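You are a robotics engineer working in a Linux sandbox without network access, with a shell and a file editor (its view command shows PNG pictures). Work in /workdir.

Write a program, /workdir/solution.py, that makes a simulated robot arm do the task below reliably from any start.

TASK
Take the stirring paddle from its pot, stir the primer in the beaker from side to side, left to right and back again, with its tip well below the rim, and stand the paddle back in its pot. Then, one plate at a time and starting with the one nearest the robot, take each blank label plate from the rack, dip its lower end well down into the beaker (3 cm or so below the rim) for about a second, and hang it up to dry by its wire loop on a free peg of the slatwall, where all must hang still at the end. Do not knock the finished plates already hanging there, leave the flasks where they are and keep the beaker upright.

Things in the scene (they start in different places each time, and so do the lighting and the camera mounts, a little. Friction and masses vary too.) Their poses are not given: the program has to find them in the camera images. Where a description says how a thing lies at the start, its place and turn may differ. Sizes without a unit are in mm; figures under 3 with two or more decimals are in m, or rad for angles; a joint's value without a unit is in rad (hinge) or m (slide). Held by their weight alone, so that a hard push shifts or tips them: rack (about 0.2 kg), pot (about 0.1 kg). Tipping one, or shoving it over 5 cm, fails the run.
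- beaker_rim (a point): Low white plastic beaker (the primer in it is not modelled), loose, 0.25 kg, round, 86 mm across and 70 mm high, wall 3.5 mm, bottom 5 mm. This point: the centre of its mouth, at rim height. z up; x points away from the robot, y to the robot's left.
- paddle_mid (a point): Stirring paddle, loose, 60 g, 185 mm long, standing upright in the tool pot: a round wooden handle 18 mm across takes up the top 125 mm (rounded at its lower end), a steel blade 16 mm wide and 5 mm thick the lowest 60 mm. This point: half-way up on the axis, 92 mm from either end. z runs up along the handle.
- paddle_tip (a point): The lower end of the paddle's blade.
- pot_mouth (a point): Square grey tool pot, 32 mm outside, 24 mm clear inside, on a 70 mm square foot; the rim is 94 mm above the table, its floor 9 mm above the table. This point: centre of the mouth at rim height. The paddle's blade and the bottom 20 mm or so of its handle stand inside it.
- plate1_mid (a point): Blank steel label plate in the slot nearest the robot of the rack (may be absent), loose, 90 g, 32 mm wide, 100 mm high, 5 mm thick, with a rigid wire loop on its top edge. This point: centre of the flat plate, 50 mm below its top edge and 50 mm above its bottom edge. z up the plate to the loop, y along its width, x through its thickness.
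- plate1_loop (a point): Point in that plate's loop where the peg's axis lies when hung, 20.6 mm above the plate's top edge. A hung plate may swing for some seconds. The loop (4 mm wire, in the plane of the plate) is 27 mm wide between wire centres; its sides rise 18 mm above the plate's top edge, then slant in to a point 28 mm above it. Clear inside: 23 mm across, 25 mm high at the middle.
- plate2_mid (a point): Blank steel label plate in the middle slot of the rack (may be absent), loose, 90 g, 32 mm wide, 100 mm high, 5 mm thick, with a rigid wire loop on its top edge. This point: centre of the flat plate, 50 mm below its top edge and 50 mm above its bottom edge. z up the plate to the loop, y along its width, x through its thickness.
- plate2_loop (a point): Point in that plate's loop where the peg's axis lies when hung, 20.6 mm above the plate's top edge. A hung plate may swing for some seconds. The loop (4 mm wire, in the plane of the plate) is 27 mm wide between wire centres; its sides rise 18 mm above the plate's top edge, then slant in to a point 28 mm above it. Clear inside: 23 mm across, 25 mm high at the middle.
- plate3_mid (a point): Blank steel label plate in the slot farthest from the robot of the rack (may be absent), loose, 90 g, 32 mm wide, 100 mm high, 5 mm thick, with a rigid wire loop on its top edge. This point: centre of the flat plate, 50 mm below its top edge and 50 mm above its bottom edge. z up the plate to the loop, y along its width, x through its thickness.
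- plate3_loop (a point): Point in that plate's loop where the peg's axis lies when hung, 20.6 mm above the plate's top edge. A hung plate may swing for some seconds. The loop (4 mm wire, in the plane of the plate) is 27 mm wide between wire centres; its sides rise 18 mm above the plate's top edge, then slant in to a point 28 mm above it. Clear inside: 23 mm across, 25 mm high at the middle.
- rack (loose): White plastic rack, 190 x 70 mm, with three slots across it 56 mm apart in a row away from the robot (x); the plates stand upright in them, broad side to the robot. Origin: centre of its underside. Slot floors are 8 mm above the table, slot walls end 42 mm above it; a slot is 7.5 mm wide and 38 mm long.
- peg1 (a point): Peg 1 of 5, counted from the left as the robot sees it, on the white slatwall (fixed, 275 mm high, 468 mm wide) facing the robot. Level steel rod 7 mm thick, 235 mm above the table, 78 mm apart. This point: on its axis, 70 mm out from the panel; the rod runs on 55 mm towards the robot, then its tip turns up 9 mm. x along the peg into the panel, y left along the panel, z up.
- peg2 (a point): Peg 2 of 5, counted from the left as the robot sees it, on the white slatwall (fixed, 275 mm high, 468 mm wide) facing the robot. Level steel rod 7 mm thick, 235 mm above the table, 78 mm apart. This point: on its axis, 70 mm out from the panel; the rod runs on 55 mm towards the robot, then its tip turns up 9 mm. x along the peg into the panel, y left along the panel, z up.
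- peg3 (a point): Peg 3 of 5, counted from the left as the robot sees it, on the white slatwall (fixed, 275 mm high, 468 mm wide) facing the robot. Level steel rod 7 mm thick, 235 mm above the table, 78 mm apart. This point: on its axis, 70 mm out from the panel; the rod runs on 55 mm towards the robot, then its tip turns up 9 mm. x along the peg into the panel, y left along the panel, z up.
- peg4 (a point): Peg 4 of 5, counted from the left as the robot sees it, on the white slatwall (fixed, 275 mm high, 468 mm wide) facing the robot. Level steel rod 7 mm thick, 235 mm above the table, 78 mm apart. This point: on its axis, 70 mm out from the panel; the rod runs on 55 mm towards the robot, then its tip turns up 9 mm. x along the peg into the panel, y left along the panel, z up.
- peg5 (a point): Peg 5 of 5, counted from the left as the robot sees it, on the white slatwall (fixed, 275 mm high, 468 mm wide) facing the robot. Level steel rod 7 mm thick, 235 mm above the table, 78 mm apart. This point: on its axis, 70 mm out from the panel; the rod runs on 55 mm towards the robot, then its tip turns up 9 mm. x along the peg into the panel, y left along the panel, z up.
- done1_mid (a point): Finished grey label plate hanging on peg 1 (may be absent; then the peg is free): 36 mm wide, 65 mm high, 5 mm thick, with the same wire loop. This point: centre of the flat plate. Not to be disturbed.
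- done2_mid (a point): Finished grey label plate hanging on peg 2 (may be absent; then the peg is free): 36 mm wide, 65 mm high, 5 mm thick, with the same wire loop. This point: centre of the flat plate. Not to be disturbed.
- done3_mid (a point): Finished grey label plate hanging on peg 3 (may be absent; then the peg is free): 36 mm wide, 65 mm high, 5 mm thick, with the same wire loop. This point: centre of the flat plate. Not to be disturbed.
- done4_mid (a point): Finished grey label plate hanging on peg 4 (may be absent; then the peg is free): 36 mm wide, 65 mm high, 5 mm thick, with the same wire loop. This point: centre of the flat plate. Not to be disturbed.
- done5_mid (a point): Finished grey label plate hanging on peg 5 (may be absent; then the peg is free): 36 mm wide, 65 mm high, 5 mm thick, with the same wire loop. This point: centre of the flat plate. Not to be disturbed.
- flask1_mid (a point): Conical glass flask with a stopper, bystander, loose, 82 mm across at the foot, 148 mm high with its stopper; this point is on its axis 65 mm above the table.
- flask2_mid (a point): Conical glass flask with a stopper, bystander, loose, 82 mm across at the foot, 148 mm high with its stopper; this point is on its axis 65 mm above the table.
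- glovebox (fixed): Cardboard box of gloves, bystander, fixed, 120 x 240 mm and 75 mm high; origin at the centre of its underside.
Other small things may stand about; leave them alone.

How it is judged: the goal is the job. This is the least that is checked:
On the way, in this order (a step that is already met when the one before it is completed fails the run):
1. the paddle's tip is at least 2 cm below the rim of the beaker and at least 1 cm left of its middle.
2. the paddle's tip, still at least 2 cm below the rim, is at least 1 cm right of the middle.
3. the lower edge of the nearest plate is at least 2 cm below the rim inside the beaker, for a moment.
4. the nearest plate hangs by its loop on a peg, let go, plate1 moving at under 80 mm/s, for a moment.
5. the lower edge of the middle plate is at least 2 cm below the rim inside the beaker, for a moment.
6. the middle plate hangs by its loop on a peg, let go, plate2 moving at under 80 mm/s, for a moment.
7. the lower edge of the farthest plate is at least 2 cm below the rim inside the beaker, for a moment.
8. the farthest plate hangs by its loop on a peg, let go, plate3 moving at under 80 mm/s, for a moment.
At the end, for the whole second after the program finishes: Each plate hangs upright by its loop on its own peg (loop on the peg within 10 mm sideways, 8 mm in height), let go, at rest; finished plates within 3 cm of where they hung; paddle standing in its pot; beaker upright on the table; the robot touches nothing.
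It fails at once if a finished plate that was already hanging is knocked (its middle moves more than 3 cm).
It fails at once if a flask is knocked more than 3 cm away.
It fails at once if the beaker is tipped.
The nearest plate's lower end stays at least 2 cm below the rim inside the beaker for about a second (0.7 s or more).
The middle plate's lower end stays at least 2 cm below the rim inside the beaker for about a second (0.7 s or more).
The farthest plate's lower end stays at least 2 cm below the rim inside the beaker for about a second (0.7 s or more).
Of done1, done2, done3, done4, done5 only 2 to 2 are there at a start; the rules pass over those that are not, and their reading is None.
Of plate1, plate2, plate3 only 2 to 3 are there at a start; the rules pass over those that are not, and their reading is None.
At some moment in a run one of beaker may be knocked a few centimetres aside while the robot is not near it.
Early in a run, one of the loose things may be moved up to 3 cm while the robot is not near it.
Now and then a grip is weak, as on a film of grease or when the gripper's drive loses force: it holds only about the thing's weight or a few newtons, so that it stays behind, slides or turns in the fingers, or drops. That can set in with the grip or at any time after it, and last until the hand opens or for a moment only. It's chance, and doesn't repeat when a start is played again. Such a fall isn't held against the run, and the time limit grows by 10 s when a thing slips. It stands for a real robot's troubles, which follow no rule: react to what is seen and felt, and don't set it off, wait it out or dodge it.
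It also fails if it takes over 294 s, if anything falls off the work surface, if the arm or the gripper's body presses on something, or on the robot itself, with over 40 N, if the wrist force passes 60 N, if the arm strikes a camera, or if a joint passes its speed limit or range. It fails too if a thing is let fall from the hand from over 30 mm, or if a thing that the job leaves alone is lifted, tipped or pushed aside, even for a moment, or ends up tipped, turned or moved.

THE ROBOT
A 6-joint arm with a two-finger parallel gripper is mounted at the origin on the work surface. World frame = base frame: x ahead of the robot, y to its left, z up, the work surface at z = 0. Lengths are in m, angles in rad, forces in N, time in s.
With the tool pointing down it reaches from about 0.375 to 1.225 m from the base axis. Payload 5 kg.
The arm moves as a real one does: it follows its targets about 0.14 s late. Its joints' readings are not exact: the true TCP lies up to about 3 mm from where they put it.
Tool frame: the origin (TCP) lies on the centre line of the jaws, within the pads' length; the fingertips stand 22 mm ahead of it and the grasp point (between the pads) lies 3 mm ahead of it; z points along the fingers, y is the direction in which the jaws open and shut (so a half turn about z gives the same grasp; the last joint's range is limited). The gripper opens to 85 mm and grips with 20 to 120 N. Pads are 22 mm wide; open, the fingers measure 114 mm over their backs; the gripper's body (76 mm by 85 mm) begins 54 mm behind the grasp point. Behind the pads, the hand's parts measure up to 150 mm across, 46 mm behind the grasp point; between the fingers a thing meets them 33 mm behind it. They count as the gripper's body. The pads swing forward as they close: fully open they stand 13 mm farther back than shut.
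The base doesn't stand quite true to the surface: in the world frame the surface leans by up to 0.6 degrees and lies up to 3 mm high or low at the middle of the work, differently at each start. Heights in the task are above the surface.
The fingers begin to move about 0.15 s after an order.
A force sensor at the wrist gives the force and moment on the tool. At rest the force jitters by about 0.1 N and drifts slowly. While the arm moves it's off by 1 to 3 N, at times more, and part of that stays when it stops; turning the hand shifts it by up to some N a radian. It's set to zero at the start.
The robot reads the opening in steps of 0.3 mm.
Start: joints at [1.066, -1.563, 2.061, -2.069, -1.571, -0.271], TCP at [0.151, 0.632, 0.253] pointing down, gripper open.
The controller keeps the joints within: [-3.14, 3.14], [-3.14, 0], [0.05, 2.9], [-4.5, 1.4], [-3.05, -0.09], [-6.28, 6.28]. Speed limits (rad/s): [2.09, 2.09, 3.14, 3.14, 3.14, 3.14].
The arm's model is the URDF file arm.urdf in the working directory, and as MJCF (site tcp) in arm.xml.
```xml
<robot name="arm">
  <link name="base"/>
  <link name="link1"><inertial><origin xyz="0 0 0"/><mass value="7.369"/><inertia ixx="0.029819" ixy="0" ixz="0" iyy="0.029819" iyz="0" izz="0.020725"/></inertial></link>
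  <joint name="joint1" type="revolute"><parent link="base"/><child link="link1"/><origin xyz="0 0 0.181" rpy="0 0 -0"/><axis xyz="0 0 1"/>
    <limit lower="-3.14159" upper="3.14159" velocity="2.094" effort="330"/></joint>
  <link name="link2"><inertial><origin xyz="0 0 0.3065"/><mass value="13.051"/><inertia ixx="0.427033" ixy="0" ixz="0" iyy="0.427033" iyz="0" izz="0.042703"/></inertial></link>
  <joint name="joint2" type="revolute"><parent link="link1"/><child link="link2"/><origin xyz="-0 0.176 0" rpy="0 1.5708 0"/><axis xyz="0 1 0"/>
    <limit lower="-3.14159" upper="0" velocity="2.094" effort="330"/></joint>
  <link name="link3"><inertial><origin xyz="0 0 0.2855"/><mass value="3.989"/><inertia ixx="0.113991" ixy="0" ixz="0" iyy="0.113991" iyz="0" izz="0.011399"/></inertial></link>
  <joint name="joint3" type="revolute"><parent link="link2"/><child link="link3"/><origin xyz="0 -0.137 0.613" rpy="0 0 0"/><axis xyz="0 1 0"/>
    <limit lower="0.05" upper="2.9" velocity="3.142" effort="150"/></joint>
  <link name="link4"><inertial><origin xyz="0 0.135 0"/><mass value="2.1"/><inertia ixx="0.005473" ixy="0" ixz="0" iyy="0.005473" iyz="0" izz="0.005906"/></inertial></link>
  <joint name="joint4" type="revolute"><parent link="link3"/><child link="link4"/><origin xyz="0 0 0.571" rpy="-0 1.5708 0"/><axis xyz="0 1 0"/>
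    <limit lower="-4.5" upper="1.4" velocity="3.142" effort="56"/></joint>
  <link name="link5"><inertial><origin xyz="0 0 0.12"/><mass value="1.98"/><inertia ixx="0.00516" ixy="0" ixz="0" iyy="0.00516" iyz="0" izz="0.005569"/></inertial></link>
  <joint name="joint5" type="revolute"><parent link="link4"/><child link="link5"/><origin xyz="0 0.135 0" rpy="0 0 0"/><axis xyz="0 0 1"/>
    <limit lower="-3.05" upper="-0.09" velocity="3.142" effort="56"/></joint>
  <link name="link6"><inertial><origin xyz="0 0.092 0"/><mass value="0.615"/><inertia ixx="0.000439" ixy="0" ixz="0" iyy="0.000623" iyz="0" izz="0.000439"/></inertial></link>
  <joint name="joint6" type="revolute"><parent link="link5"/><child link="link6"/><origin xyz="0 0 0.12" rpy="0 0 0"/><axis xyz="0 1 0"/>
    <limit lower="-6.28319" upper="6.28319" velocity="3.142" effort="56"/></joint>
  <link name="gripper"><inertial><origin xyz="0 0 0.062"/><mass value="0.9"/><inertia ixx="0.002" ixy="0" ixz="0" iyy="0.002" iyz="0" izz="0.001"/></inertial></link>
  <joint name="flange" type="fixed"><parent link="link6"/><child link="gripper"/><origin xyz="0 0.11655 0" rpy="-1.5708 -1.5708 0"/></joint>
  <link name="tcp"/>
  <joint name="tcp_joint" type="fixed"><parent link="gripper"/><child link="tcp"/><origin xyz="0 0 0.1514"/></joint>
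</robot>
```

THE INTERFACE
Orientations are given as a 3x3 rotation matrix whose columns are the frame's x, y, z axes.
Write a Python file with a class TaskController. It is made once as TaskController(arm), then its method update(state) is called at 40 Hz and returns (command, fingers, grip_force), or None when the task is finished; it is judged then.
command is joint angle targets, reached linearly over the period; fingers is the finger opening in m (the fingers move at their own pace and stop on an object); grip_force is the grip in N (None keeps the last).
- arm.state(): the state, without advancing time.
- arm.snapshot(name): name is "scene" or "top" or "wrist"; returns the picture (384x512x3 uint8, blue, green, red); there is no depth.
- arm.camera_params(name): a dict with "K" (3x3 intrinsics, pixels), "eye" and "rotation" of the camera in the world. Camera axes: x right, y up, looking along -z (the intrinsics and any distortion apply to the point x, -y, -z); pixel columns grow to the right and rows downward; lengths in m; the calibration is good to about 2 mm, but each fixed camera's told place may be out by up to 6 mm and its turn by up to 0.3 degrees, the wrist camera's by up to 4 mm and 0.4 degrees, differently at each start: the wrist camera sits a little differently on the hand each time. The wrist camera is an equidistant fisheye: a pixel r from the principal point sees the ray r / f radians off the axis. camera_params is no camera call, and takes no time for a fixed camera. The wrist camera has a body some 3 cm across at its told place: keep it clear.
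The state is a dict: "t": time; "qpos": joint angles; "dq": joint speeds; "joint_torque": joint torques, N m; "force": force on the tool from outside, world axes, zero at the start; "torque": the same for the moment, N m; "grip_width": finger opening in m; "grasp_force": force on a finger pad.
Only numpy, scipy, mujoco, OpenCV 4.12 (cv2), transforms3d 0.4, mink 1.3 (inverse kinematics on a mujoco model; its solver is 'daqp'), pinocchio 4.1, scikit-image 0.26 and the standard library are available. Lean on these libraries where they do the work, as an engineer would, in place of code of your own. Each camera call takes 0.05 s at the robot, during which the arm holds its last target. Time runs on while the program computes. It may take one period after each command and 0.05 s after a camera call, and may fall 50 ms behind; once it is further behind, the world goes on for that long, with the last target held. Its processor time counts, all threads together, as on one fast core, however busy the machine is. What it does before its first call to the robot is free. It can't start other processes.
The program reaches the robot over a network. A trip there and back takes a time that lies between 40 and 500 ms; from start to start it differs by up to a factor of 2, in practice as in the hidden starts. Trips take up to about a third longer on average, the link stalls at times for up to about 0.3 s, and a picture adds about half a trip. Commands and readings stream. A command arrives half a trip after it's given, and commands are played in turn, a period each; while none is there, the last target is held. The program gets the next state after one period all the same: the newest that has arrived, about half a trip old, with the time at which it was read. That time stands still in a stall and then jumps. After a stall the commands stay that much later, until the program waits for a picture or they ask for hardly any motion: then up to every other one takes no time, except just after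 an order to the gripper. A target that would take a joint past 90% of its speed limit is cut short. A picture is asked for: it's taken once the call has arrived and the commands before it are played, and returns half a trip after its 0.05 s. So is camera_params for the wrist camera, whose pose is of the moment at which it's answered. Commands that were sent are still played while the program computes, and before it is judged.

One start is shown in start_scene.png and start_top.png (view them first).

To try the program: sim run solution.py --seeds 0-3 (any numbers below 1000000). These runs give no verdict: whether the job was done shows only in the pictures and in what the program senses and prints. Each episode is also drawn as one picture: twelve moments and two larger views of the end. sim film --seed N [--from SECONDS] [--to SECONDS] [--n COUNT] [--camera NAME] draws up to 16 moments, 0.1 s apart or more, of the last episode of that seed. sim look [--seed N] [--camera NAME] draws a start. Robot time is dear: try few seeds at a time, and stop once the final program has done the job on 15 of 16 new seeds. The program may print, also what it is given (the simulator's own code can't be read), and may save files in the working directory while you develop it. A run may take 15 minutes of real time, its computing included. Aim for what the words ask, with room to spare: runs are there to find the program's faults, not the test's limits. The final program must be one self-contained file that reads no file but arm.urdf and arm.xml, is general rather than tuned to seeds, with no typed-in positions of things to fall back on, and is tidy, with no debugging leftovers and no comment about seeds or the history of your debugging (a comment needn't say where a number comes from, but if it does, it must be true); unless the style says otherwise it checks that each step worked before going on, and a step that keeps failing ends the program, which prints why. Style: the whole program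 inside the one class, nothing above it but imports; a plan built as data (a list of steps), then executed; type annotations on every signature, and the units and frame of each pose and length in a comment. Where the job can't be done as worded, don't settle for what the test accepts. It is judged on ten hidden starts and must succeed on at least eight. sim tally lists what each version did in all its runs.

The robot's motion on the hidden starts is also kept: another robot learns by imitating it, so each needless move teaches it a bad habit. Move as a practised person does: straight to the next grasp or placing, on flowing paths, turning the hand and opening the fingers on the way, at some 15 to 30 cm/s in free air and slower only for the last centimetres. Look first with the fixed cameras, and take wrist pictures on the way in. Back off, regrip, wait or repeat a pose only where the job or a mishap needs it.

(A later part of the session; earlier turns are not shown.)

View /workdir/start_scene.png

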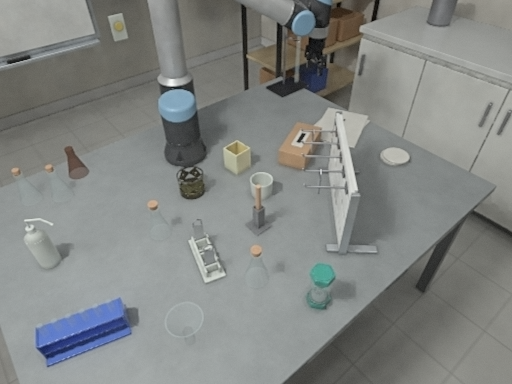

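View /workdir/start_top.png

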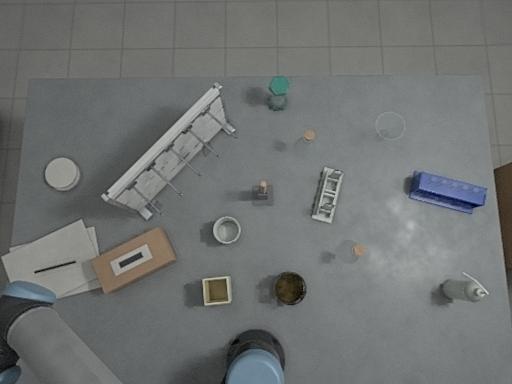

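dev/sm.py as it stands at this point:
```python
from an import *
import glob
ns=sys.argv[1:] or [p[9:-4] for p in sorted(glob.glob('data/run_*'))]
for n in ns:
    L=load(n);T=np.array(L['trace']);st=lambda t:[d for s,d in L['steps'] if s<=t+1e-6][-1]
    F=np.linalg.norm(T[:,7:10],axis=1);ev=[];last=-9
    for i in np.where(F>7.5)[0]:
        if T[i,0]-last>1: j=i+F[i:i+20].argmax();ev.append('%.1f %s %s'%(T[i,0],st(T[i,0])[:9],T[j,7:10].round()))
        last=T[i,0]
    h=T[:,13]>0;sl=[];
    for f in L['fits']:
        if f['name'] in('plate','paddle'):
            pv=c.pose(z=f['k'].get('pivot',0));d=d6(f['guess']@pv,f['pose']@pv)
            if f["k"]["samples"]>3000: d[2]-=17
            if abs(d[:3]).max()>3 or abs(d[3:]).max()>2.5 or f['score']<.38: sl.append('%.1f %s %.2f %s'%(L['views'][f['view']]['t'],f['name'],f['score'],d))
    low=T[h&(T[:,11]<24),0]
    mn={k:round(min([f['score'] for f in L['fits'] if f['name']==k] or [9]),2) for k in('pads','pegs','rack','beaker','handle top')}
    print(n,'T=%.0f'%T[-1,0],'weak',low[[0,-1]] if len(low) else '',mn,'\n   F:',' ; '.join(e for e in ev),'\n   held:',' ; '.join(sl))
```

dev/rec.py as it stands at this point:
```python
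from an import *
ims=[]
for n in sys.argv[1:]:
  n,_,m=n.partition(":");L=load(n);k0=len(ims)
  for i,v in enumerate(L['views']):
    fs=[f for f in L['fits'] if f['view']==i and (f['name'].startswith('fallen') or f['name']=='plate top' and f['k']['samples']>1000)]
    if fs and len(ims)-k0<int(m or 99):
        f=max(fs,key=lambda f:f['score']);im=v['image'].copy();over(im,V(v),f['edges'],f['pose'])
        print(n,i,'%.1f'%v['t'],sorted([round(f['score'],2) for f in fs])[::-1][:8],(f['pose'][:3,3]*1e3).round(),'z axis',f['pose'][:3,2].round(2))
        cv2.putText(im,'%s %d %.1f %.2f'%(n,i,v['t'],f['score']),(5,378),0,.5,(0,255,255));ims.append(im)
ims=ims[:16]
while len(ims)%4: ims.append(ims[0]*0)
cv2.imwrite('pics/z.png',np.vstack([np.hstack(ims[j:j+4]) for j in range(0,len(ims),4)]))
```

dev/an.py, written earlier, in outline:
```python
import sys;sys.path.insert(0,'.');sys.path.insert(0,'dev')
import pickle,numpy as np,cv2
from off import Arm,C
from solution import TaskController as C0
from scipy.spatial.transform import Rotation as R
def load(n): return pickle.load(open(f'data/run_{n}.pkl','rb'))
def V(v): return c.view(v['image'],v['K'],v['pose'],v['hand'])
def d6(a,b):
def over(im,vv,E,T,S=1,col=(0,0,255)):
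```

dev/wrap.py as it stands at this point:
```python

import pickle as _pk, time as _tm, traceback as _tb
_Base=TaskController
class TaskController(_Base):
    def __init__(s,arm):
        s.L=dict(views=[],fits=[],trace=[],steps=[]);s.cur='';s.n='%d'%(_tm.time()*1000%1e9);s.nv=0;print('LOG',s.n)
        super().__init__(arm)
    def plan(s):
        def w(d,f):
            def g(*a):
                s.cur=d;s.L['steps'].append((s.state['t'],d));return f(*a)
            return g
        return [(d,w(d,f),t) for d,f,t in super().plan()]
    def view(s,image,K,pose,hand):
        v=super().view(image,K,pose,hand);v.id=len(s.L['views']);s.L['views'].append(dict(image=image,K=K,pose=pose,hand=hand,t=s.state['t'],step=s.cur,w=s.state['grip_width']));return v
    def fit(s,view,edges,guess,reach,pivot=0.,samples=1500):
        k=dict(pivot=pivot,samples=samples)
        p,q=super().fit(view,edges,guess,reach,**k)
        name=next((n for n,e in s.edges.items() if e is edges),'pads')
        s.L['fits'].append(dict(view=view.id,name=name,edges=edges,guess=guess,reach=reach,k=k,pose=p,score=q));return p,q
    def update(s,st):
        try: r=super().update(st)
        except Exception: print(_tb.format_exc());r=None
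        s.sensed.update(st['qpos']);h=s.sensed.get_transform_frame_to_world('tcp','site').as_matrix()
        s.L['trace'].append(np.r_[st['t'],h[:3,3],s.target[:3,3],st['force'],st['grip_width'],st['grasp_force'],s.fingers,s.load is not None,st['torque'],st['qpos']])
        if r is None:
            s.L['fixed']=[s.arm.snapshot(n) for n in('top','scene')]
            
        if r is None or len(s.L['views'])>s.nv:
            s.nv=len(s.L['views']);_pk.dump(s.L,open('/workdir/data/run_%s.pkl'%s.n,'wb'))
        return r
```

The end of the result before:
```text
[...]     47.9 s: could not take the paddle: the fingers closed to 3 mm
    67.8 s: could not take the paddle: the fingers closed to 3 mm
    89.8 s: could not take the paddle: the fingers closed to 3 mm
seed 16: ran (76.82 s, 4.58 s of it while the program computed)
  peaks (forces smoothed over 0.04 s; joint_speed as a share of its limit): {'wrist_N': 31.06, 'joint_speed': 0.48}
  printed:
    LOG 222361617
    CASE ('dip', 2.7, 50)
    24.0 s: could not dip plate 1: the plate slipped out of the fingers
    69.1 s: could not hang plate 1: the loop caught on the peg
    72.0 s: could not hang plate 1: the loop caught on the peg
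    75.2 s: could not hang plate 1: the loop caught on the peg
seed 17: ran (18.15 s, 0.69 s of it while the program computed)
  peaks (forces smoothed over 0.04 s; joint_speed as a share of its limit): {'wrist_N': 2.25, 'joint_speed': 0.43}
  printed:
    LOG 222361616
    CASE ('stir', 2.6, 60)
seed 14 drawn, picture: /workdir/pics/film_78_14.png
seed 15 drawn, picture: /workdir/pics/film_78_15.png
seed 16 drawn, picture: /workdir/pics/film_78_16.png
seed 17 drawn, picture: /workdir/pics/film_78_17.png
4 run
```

```bash
cd /workdir; sed -i "s/s.n='%d'%(_tm.time()\*1000%1e9)/s.n='%d'%(_tm.time()*1e5%1e11)/" dev/wrap.py; python dev/sm.py 222361220 222361617 222361616; python dev/rec.py 222361220; cp pics/z.png pics/z2.png; python dev/an.py 222361617 55 80 | grep -v fallen
```

View /workdir/pics/z.png

View /workdir/pics/z2.png

```text
222361220 T=90 weak [8.6  8.95] {'pads': 0.79, 'pegs': 0.32, 'rack': 9, 'beaker': 0.36, 'handle top': 0.81} 
   F: 47.5 take the  [ 2.  4. 22.] 
   held: 
222361617 T=75 weak [22.625 23.975] {'pads': 0.82, 'pegs': 0.36, 'rack': 0.67, 'beaker': 0.65, 'handle top': 0.87} 
   F: 47.1 take plat [-2.  3. 14.] ; 68.4 hang plat [-21. -22. -17.] ; 71.4 hang plat [-14. -13.  -9.] ; 74.6 hang plat [-6. -7. -9.] 
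   held: 62.5 plate 0.45 [-2.8 -0.  -7.   0.4 -2.1 -0. ] ; 67.5 plate 0.29 [-2.   0.  -0.4  0.   0.5 -0. ] ; 67.5 plate 0.29 [-2.2  0.  -2.8 -0.5  0.8 -0. ] ; 70.3 plate 0.30 [-0.6 -0.  -0.6 -0.  -0.2 -0. ] ; 70.3 plate 0.36 [-1.6  0.  -3.4 -0.3 -7.  -0. ] ; 73.4 plate 0.29 [ 0.1 -0.  -1.6 -0.  -1.  -0. ] ; 73.4 plate 0.38 [-0.3  0.  -4.9 -0.2 -8.9 -0. ]
222361616 T=17 weak [10.017 11.592] {'pads': 0.86, 'pegs': 0.34, 'rack': 9, 'beaker': 0.67, 'handle top': 0.82} 
   F:  
   held: 9.0 paddle 0.61 [4.4 0.  4.2 0.4 1.2 0. ] ; 13.3 paddle 0.33 [ 5.2 -0.  -0.4 -0.  -0.7  0. ] ; 13.3 paddle 0.60 [  7.1  -0.  -38.8  -0.1   1.6  -0. ]
222361220 5 10.1 [0.52, 0.52, 0.48, 0.48, 0.46, 0.45, 0.43, 0.1] [227.  -5.   9.] z axis [ 0.67 -0.74 -0.  ]
222361220 6 11.3 [0.48, 0.47, 0.44, 0.43, 0.41, 0.41, 0.4, 0.07] [226.  -7.   8.] z axis [ 0.68 -0.74  0.02]
222361220 7 14.0 [0.45, 0.45, 0.45, 0.45, 0.44, 0.44, 0.3, 0.1] [216. 233.   9.] z axis [ 1.   -0.01  0.  ]
222361220 8 15.0 [0.38, 0.38, 0.38, 0.37, 0.37, 0.37, 0.19, -0.0] [216. 235.   8.] z axis [ 1.   -0.02  0.01]
222361220 9 17.4 [0.42, 0.41, 0.37, 0.34, 0.33, 0.31, 0.3, 0.01] [392. 163.   9.] z axis [ 0.01  1.   -0.  ]
222361220 10 18.4 [0.44, 0.44, 0.38, 0.3, 0.3, 0.3, 0.27, 0.01] [460. 231.   9.] z axis [-1.    0.02 -0.  ]
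222361220 11 22.0 [0.33, 0.33, 0.32, 0.29, 0.27, 0.24, 0.24, 0.06] [224. -12.   9.] z axis [ 0.69 -0.72  0.  ]
222361220 12 23.1 [0.39, 0.39, 0.39, 0.36, 0.33, 0.31, 0.31, -0.06] [225. -12.   8.] z axis [ 0.68 -0.73  0.02]
222361220 13 26.5 [0.11, 0.1, 0.09, 0.09, 0.09, 0.08, 0.08, 0.08] [440.  78.   6.] z axis [0.2  0.59 0.78]
222361220 14 27.6 [0.03, 0.02, 0.02, 0.01, -0.0, -0.0, 0.0, 0.0] [440.  78.   7.] z axis [0.2  0.6  0.77]
222361220 15 30.8 [0.71, 0.71, 0.7, 0.69, 0.68, 0.53, 0.49, 0.12] [223.  -3.  10.] z axis [ 0.66 -0.75  0.  ]
222361220 16 31.9 [0.68, 0.68, 0.68, 0.66, 0.65, 0.54, 0.52, 0.18] [223.  -5.  10.] z axis [ 0.67 -0.74  0.01]
222361220 17 36.1 [0.43] [ 392. -198.   13.] z axis [-0.66  0.75 -0.01]
222361220 18 50.6 [0.8, 0.8, 0.8, 0.79, 0.64, 0.6, 0.59, 0.22] [222.  -8.  11.] z axis [ 0.67 -0.74 -0.01]
222361220 19 51.7 [0.76, 0.76, 0.76, 0.75, 0.61, 0.59, 0.58, 0.16] [225.  -5.  13.] z axis [ 0.66 -0.75 -0.02]
222361220 20 56.1 [0.31] [ 389. -198.    9.] z axis [-0.65  0.76  0.02]
222361220 21 70.7 [0.81, 0.81, 0.8, 0.8, 0.8, 0.61, 0.6, 0.23] [225.  -5.  10.] z axis [ 0.65 -0.76 -0.  ]
222361220 22 71.7 [0.82, 0.82, 0.81, 0.81, 0.81, 0.61, 0.6, 0.2] [227.  -3.  12.] z axis [ 0.64 -0.77 -0.01]
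222361220 23 78.0 [0.78] [ 386. -193.   10.] z axis [-0.65  0.76  0.01]
15 57.0 take plate 1 plate top 0.41 [-4.9 -6.8 -5.5  2.6 -0.   3.3] [490.9 -14.2  -6.7]
16 62.5 dip plate 1 plate 0.4 [ 0.4 -0.  -2.5 -0.  -1.1  0. ] [486.2 -25.3 109.9]
16 62.5 dip plate 1 plate 0.45 [-2.8 -0.  10.   0.4 -2.1 -0. ] [487.2 -24.2 105.4]
16 62.5 dip plate 1 beaker 0.68 [-2.5  0.1  6.8  0.   0.   0. ] [478.7 -44.3  74. ]
17 67.5 hang plate 1 pegs 0.6 [-3.8  2.7 -0.9 -0.2 -0.   0.8] [619.2  96.8 236.8]
17 67.5 hang plate 1 plate 0.29 [-2.   0.  -0.4  0.   0.5 -0. ] [554.6  38.  132.5]
17 67.5 hang plate 1 plate 0.29 [-2.2  0.  14.2 -0.5  0.8 -0. ] [554.6  36.9 130.1]
18 70.3 hang plate 1 pegs 0.58 [-0.  -0.7 -0.2 -0.1 -0.  -0.5] [619.6  96.2 236.5]
18 70.3 hang plate 1 plate 0.3 [-0.6 -0.  -0.6 -0.  -0.2 -0. ] [552.9  38.  128.5]
18 70.3 hang plate 1 plate 0.36 [-1.6  0.  13.6 -0.3 -7.  -0. ] [561.6  45.  126.5]
19 73.4 hang plate 1 pegs 0.57 [-0.  -0.  -0.   0.   0.   0.1] [619.6  96.1 236.5]
19 73.4 hang plate 1 plate 0.29 [ 0.1 -0.  -1.6 -0.  -1.  -0. ] [554.6  39.3 124.3]
19 73.4 hang plate 1 plate 0.38 [-0.3  0.  12.1 -0.2 -8.9 -0. ] [565.   47.9 122.2]
```

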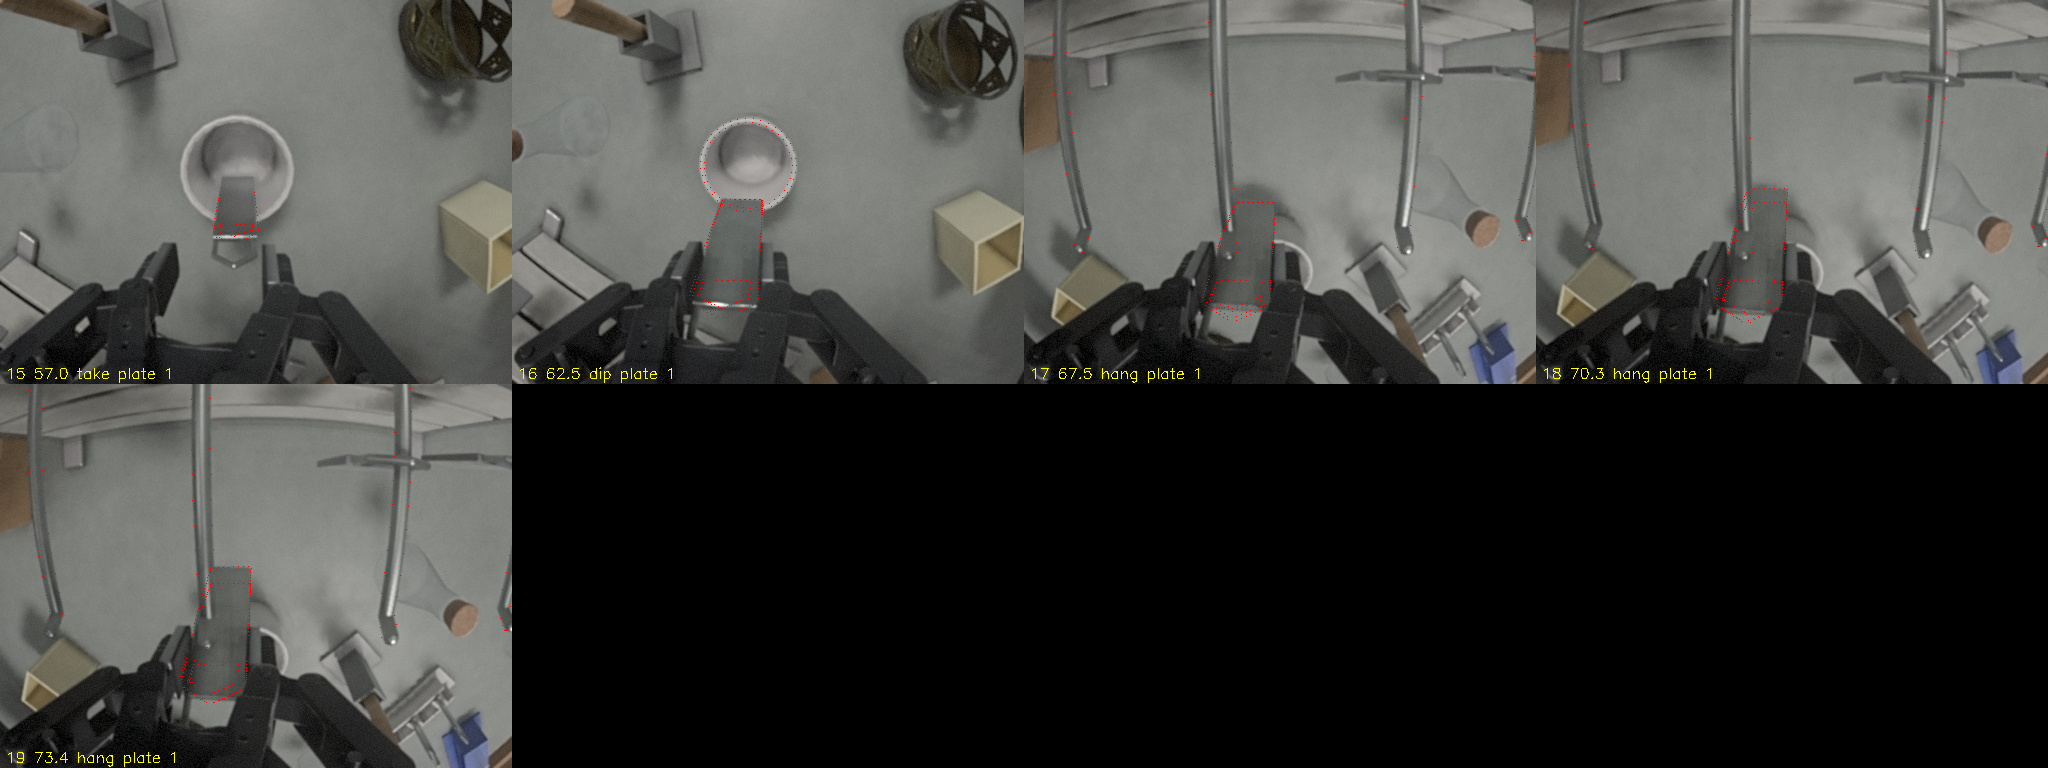

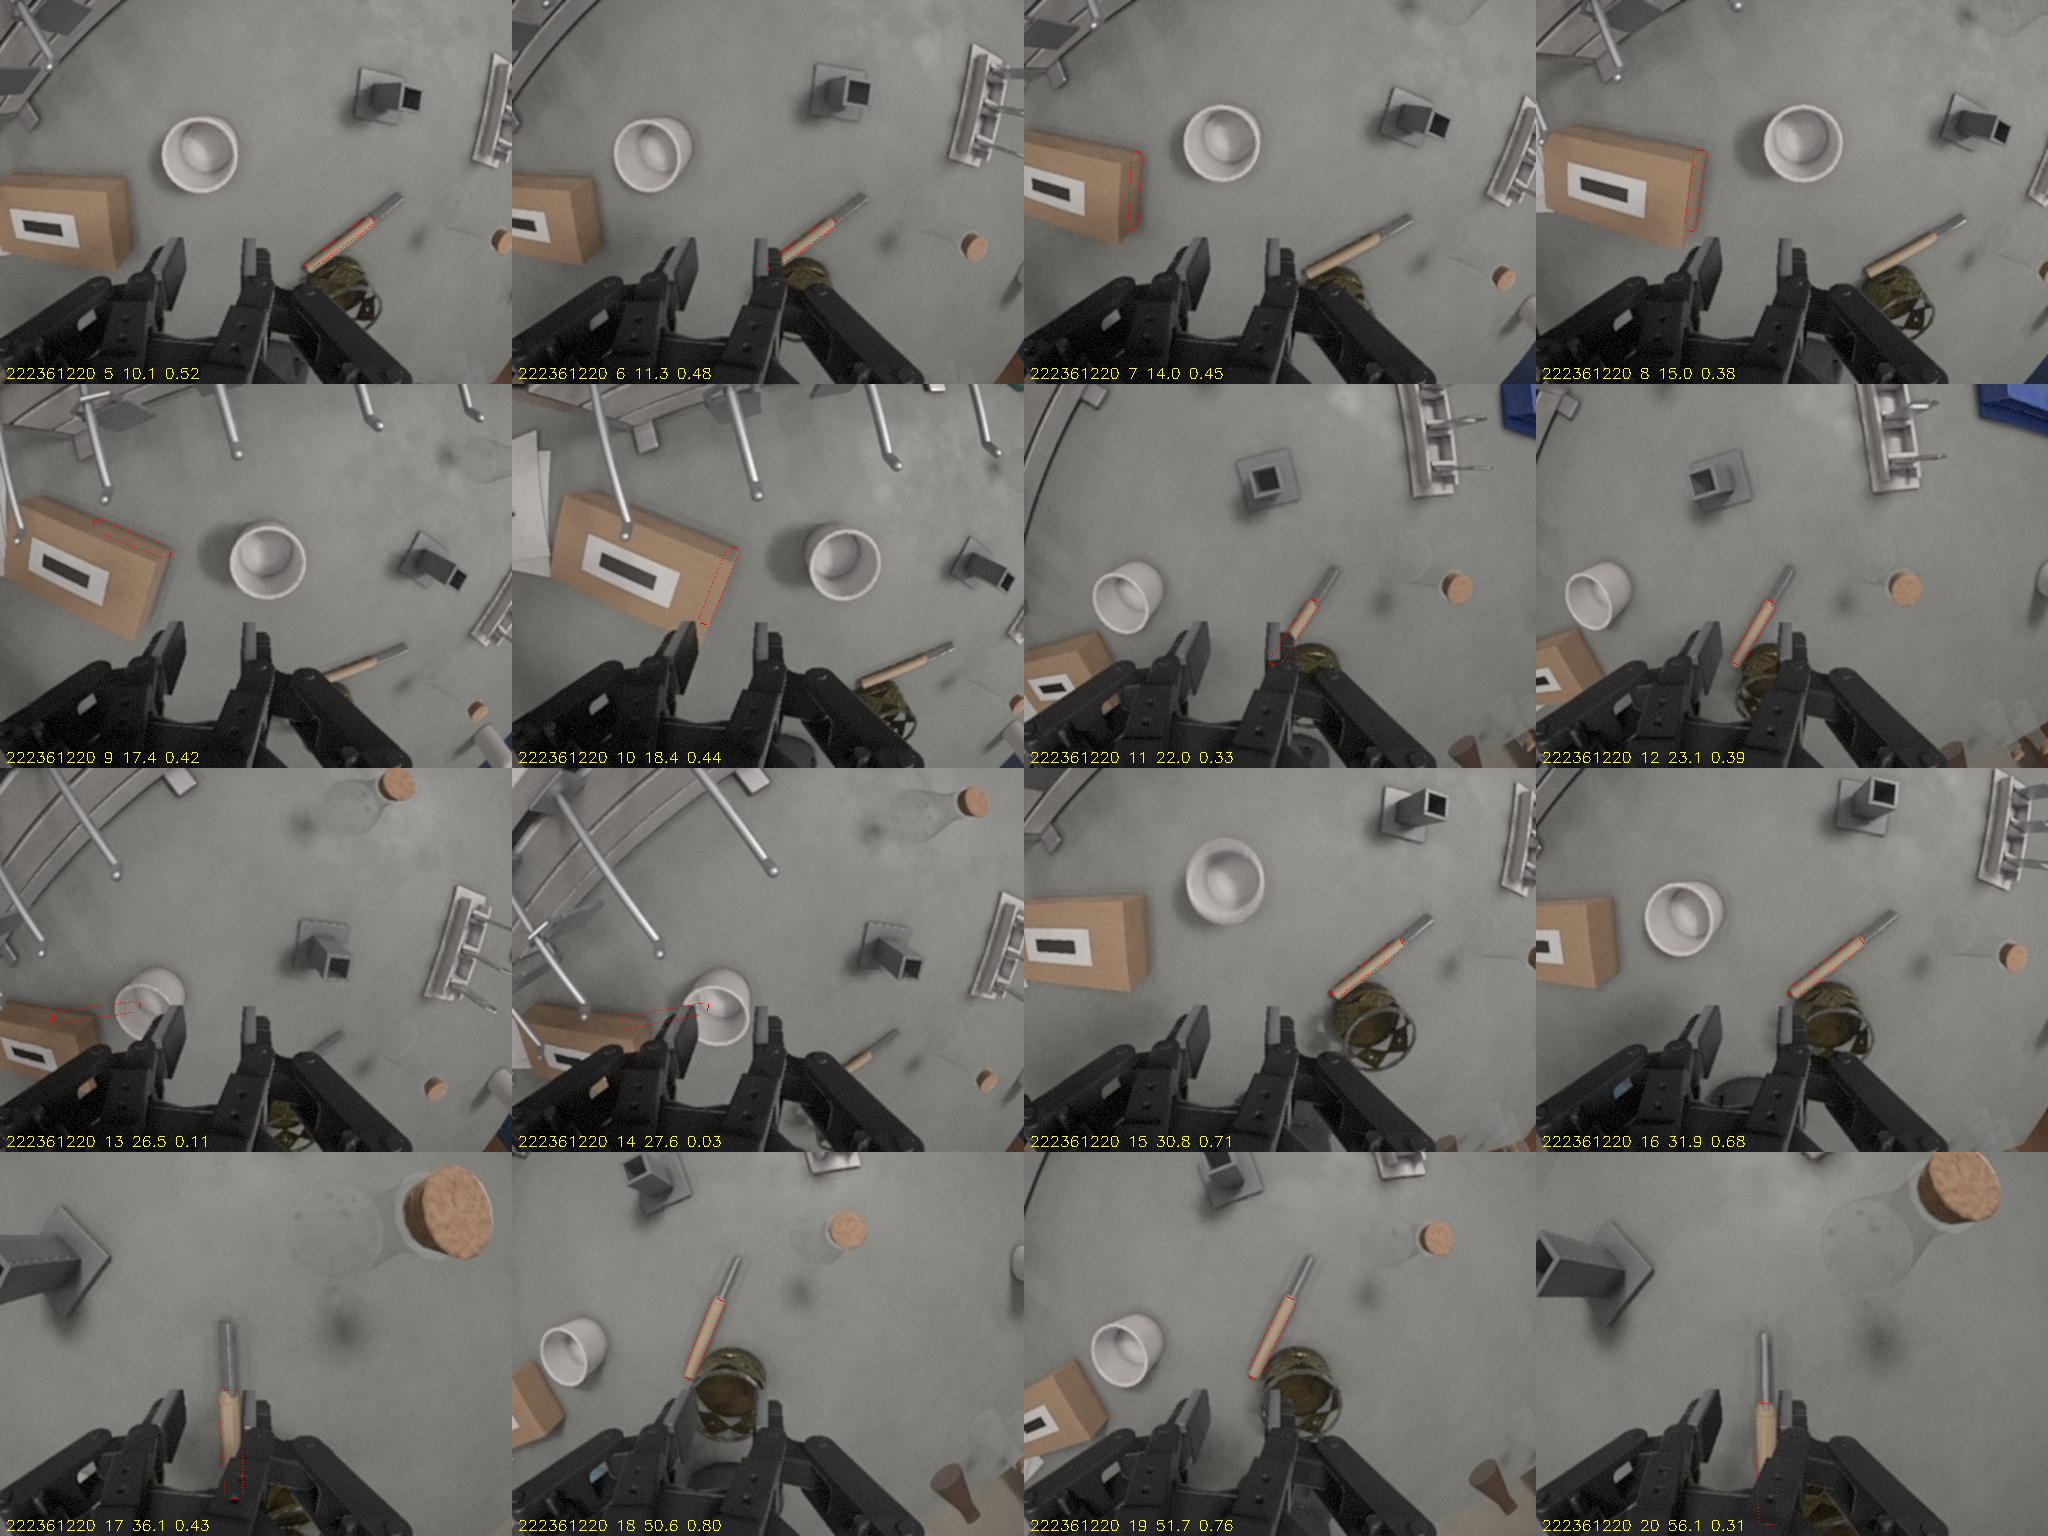

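```bash
cd /workdir; cat > dev/t2.py <<'E'
from an import *
import time
ims=[]
for n in (222361617,221994131,221994521,221993997,221994433,221623582,221623524,221623540):
    L=load(n)
    for f in L['fits']:
        v=L['views'][f['view']]
        last=[g for g in L['fits'] if g['view']==f['view']]
        if len(last)==1 and f['name'] in('plate top','fallen plate') and f['guess'][2,2]>.3:
            vv=V(v);g=f['guess']
            if c.facing(vv.pose[:3,3],g)<0: g=g@c.pose(rz=np.pi)
            t=time.time()
            fits=[c.fit(vv,c.edges['plate top'],g@c.pose(z=.065,ry=d)@c.pose(z=-.065),(0.007,0.009,0.008,0.12,0.06,0.2),.1,8000) for d in(-.45,-.3,-.15,0,.15,.3,.45)]
            p,q=max(fits,key=lambda f:f[1]);print(n,f['view'],round(f['score'],2),[round(x[1],2) for x in fits],d6(f['pose']@c.pose(z=.1),p@c.pose(z=.1)),round(p[2,3],3),round(np.arccos(p[2,2]),2),round(time.time()-t,1))
            im=v['image'].copy();over(im,vv,c.edges['fallen plate'],p);ims.append(cv2.resize(im[96:300,120:376],None,fx=1.5,fy=1.5))
while len(ims)%5: ims.append(ims[0]*0)
cv2.imwrite('pics/z.png',np.vstack([np.hstack(ims[j:j+5]) for j in range(0,len(ims),5)]))
E
python dev/t2.py
```

View /workdir/pics/z.png

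```text
222361617 11 0.56 [0.37, 0.5, 0.56, 0.57, 0.55, 0.53, 0.34] [-0.4  0.  -0.6  0.1  0.2 -2.1] 0.006 0.84 0.2
222361617 15 0.41 [0.51, 0.54, 0.56, 0.43, 0.37, 0.16, 0.18] [-9.7  1.5 10.4 -0.9 -9.  -4.5] 0.005 0.15 0.2
221994131 11 0.64 [0.38, 0.61, 0.65, 0.64, 0.56, 0.55, 0.35] [-1.   0.1 -2.6 -0.4 -7.1  0.4] 0.008 0.8 0.2
221994131 15 0.58 [0.36, 0.52, 0.57, 0.58, 0.59, 0.59, 0.27] [-1.4  0.2  2.4  1.7 10.3 -1.4] -0.0 0.69 0.2
221994131 27 0.54 [0.11, 0.11, 0.54, 0.54, 0.49, 0.46, 0.06] [-0.2 -0.  -0.3 -0.3  0.1  0.1] 0.005 0.15 0.2
221994521 11 0.52 [0.53, 0.54, 0.54, 0.52, 0.49, 0.46, 0.4] [ -6.8   0.4  -2.7  -1.7 -14.7   2.9] 0.015 0.96 0.2
221994521 15 0.65 [0.59, 0.72, 0.72, 0.66, 0.46, 0.32, 0.19] [ -0.8   0.1  -6.3  -1.1 -11.7   0.1] 0.006 0.8 0.2
221993997 21 0.45 [0.18, 0.29, 0.43, 0.45, 0.37, 0.43, 0.15] [-0.3 -0.  -0.2 -0.1 -0.2  0.8] 0.001 0.33 0.2
221994433 22 0.45 [0.17, 0.2, 0.39, 0.39, 0.42, 0.56, 0.52] [ -12.     7.1   -8.9   26.3   -0.3 -173.1] 0.005 0.51 0.2
221623582 19 0.23 [0.17, 0.18, 0.36, 0.37, 0.4, 0.41, 0.21] [13.7 -6.3 -3.   2.6 18.5  4.4] 0.009 0.52 0.2
221623524 11 0.32 [0.3, 0.43, 0.38, 0.33, 0.32, 0.29, 0.23] [ -9.4  -2.3 -10.2   0.8 -17.6   0.9] 0.009 0.87 0.2
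221623524 14 0.67 [0.34, 0.53, 0.72, 0.69, 0.65, 0.52, 0.3] [ -3.6   0.2  -6.7  -0.7 -11.8   1.5] 0.004 0.82 0.2
221623524 18 0.6 [0.58, 0.66, 0.67, 0.66, 0.58, 0.45, 0.31] [-5.2  0.5 -6.8 -0.5 -8.7 -2.7] -0.003 0.75 0.2
221623524 22 0.54 [0.37, 0.53, 0.52, 0.5, 0.4, 0.32, 0.25] [ -7.6  -0.5  -9.8  -0.3 -18.4   3.4] 0.008 0.91 0.2
221623540 18 0.13 [0.07, 0.09, 0.23, 0.24, 0.31, 0.33, 0.61] [ 6.9 -8.7 -8.2 -6.2 21.9 -2.4] 0.011 0.66 0.2
221623540 21 0.58 [0.13, 0.35, 0.63, 0.64, 0.57, 0.41, 0.24] [ 0.  -0.  -2.3 -0.3 -3.5  0.9] 0.005 0.33 0.2
```

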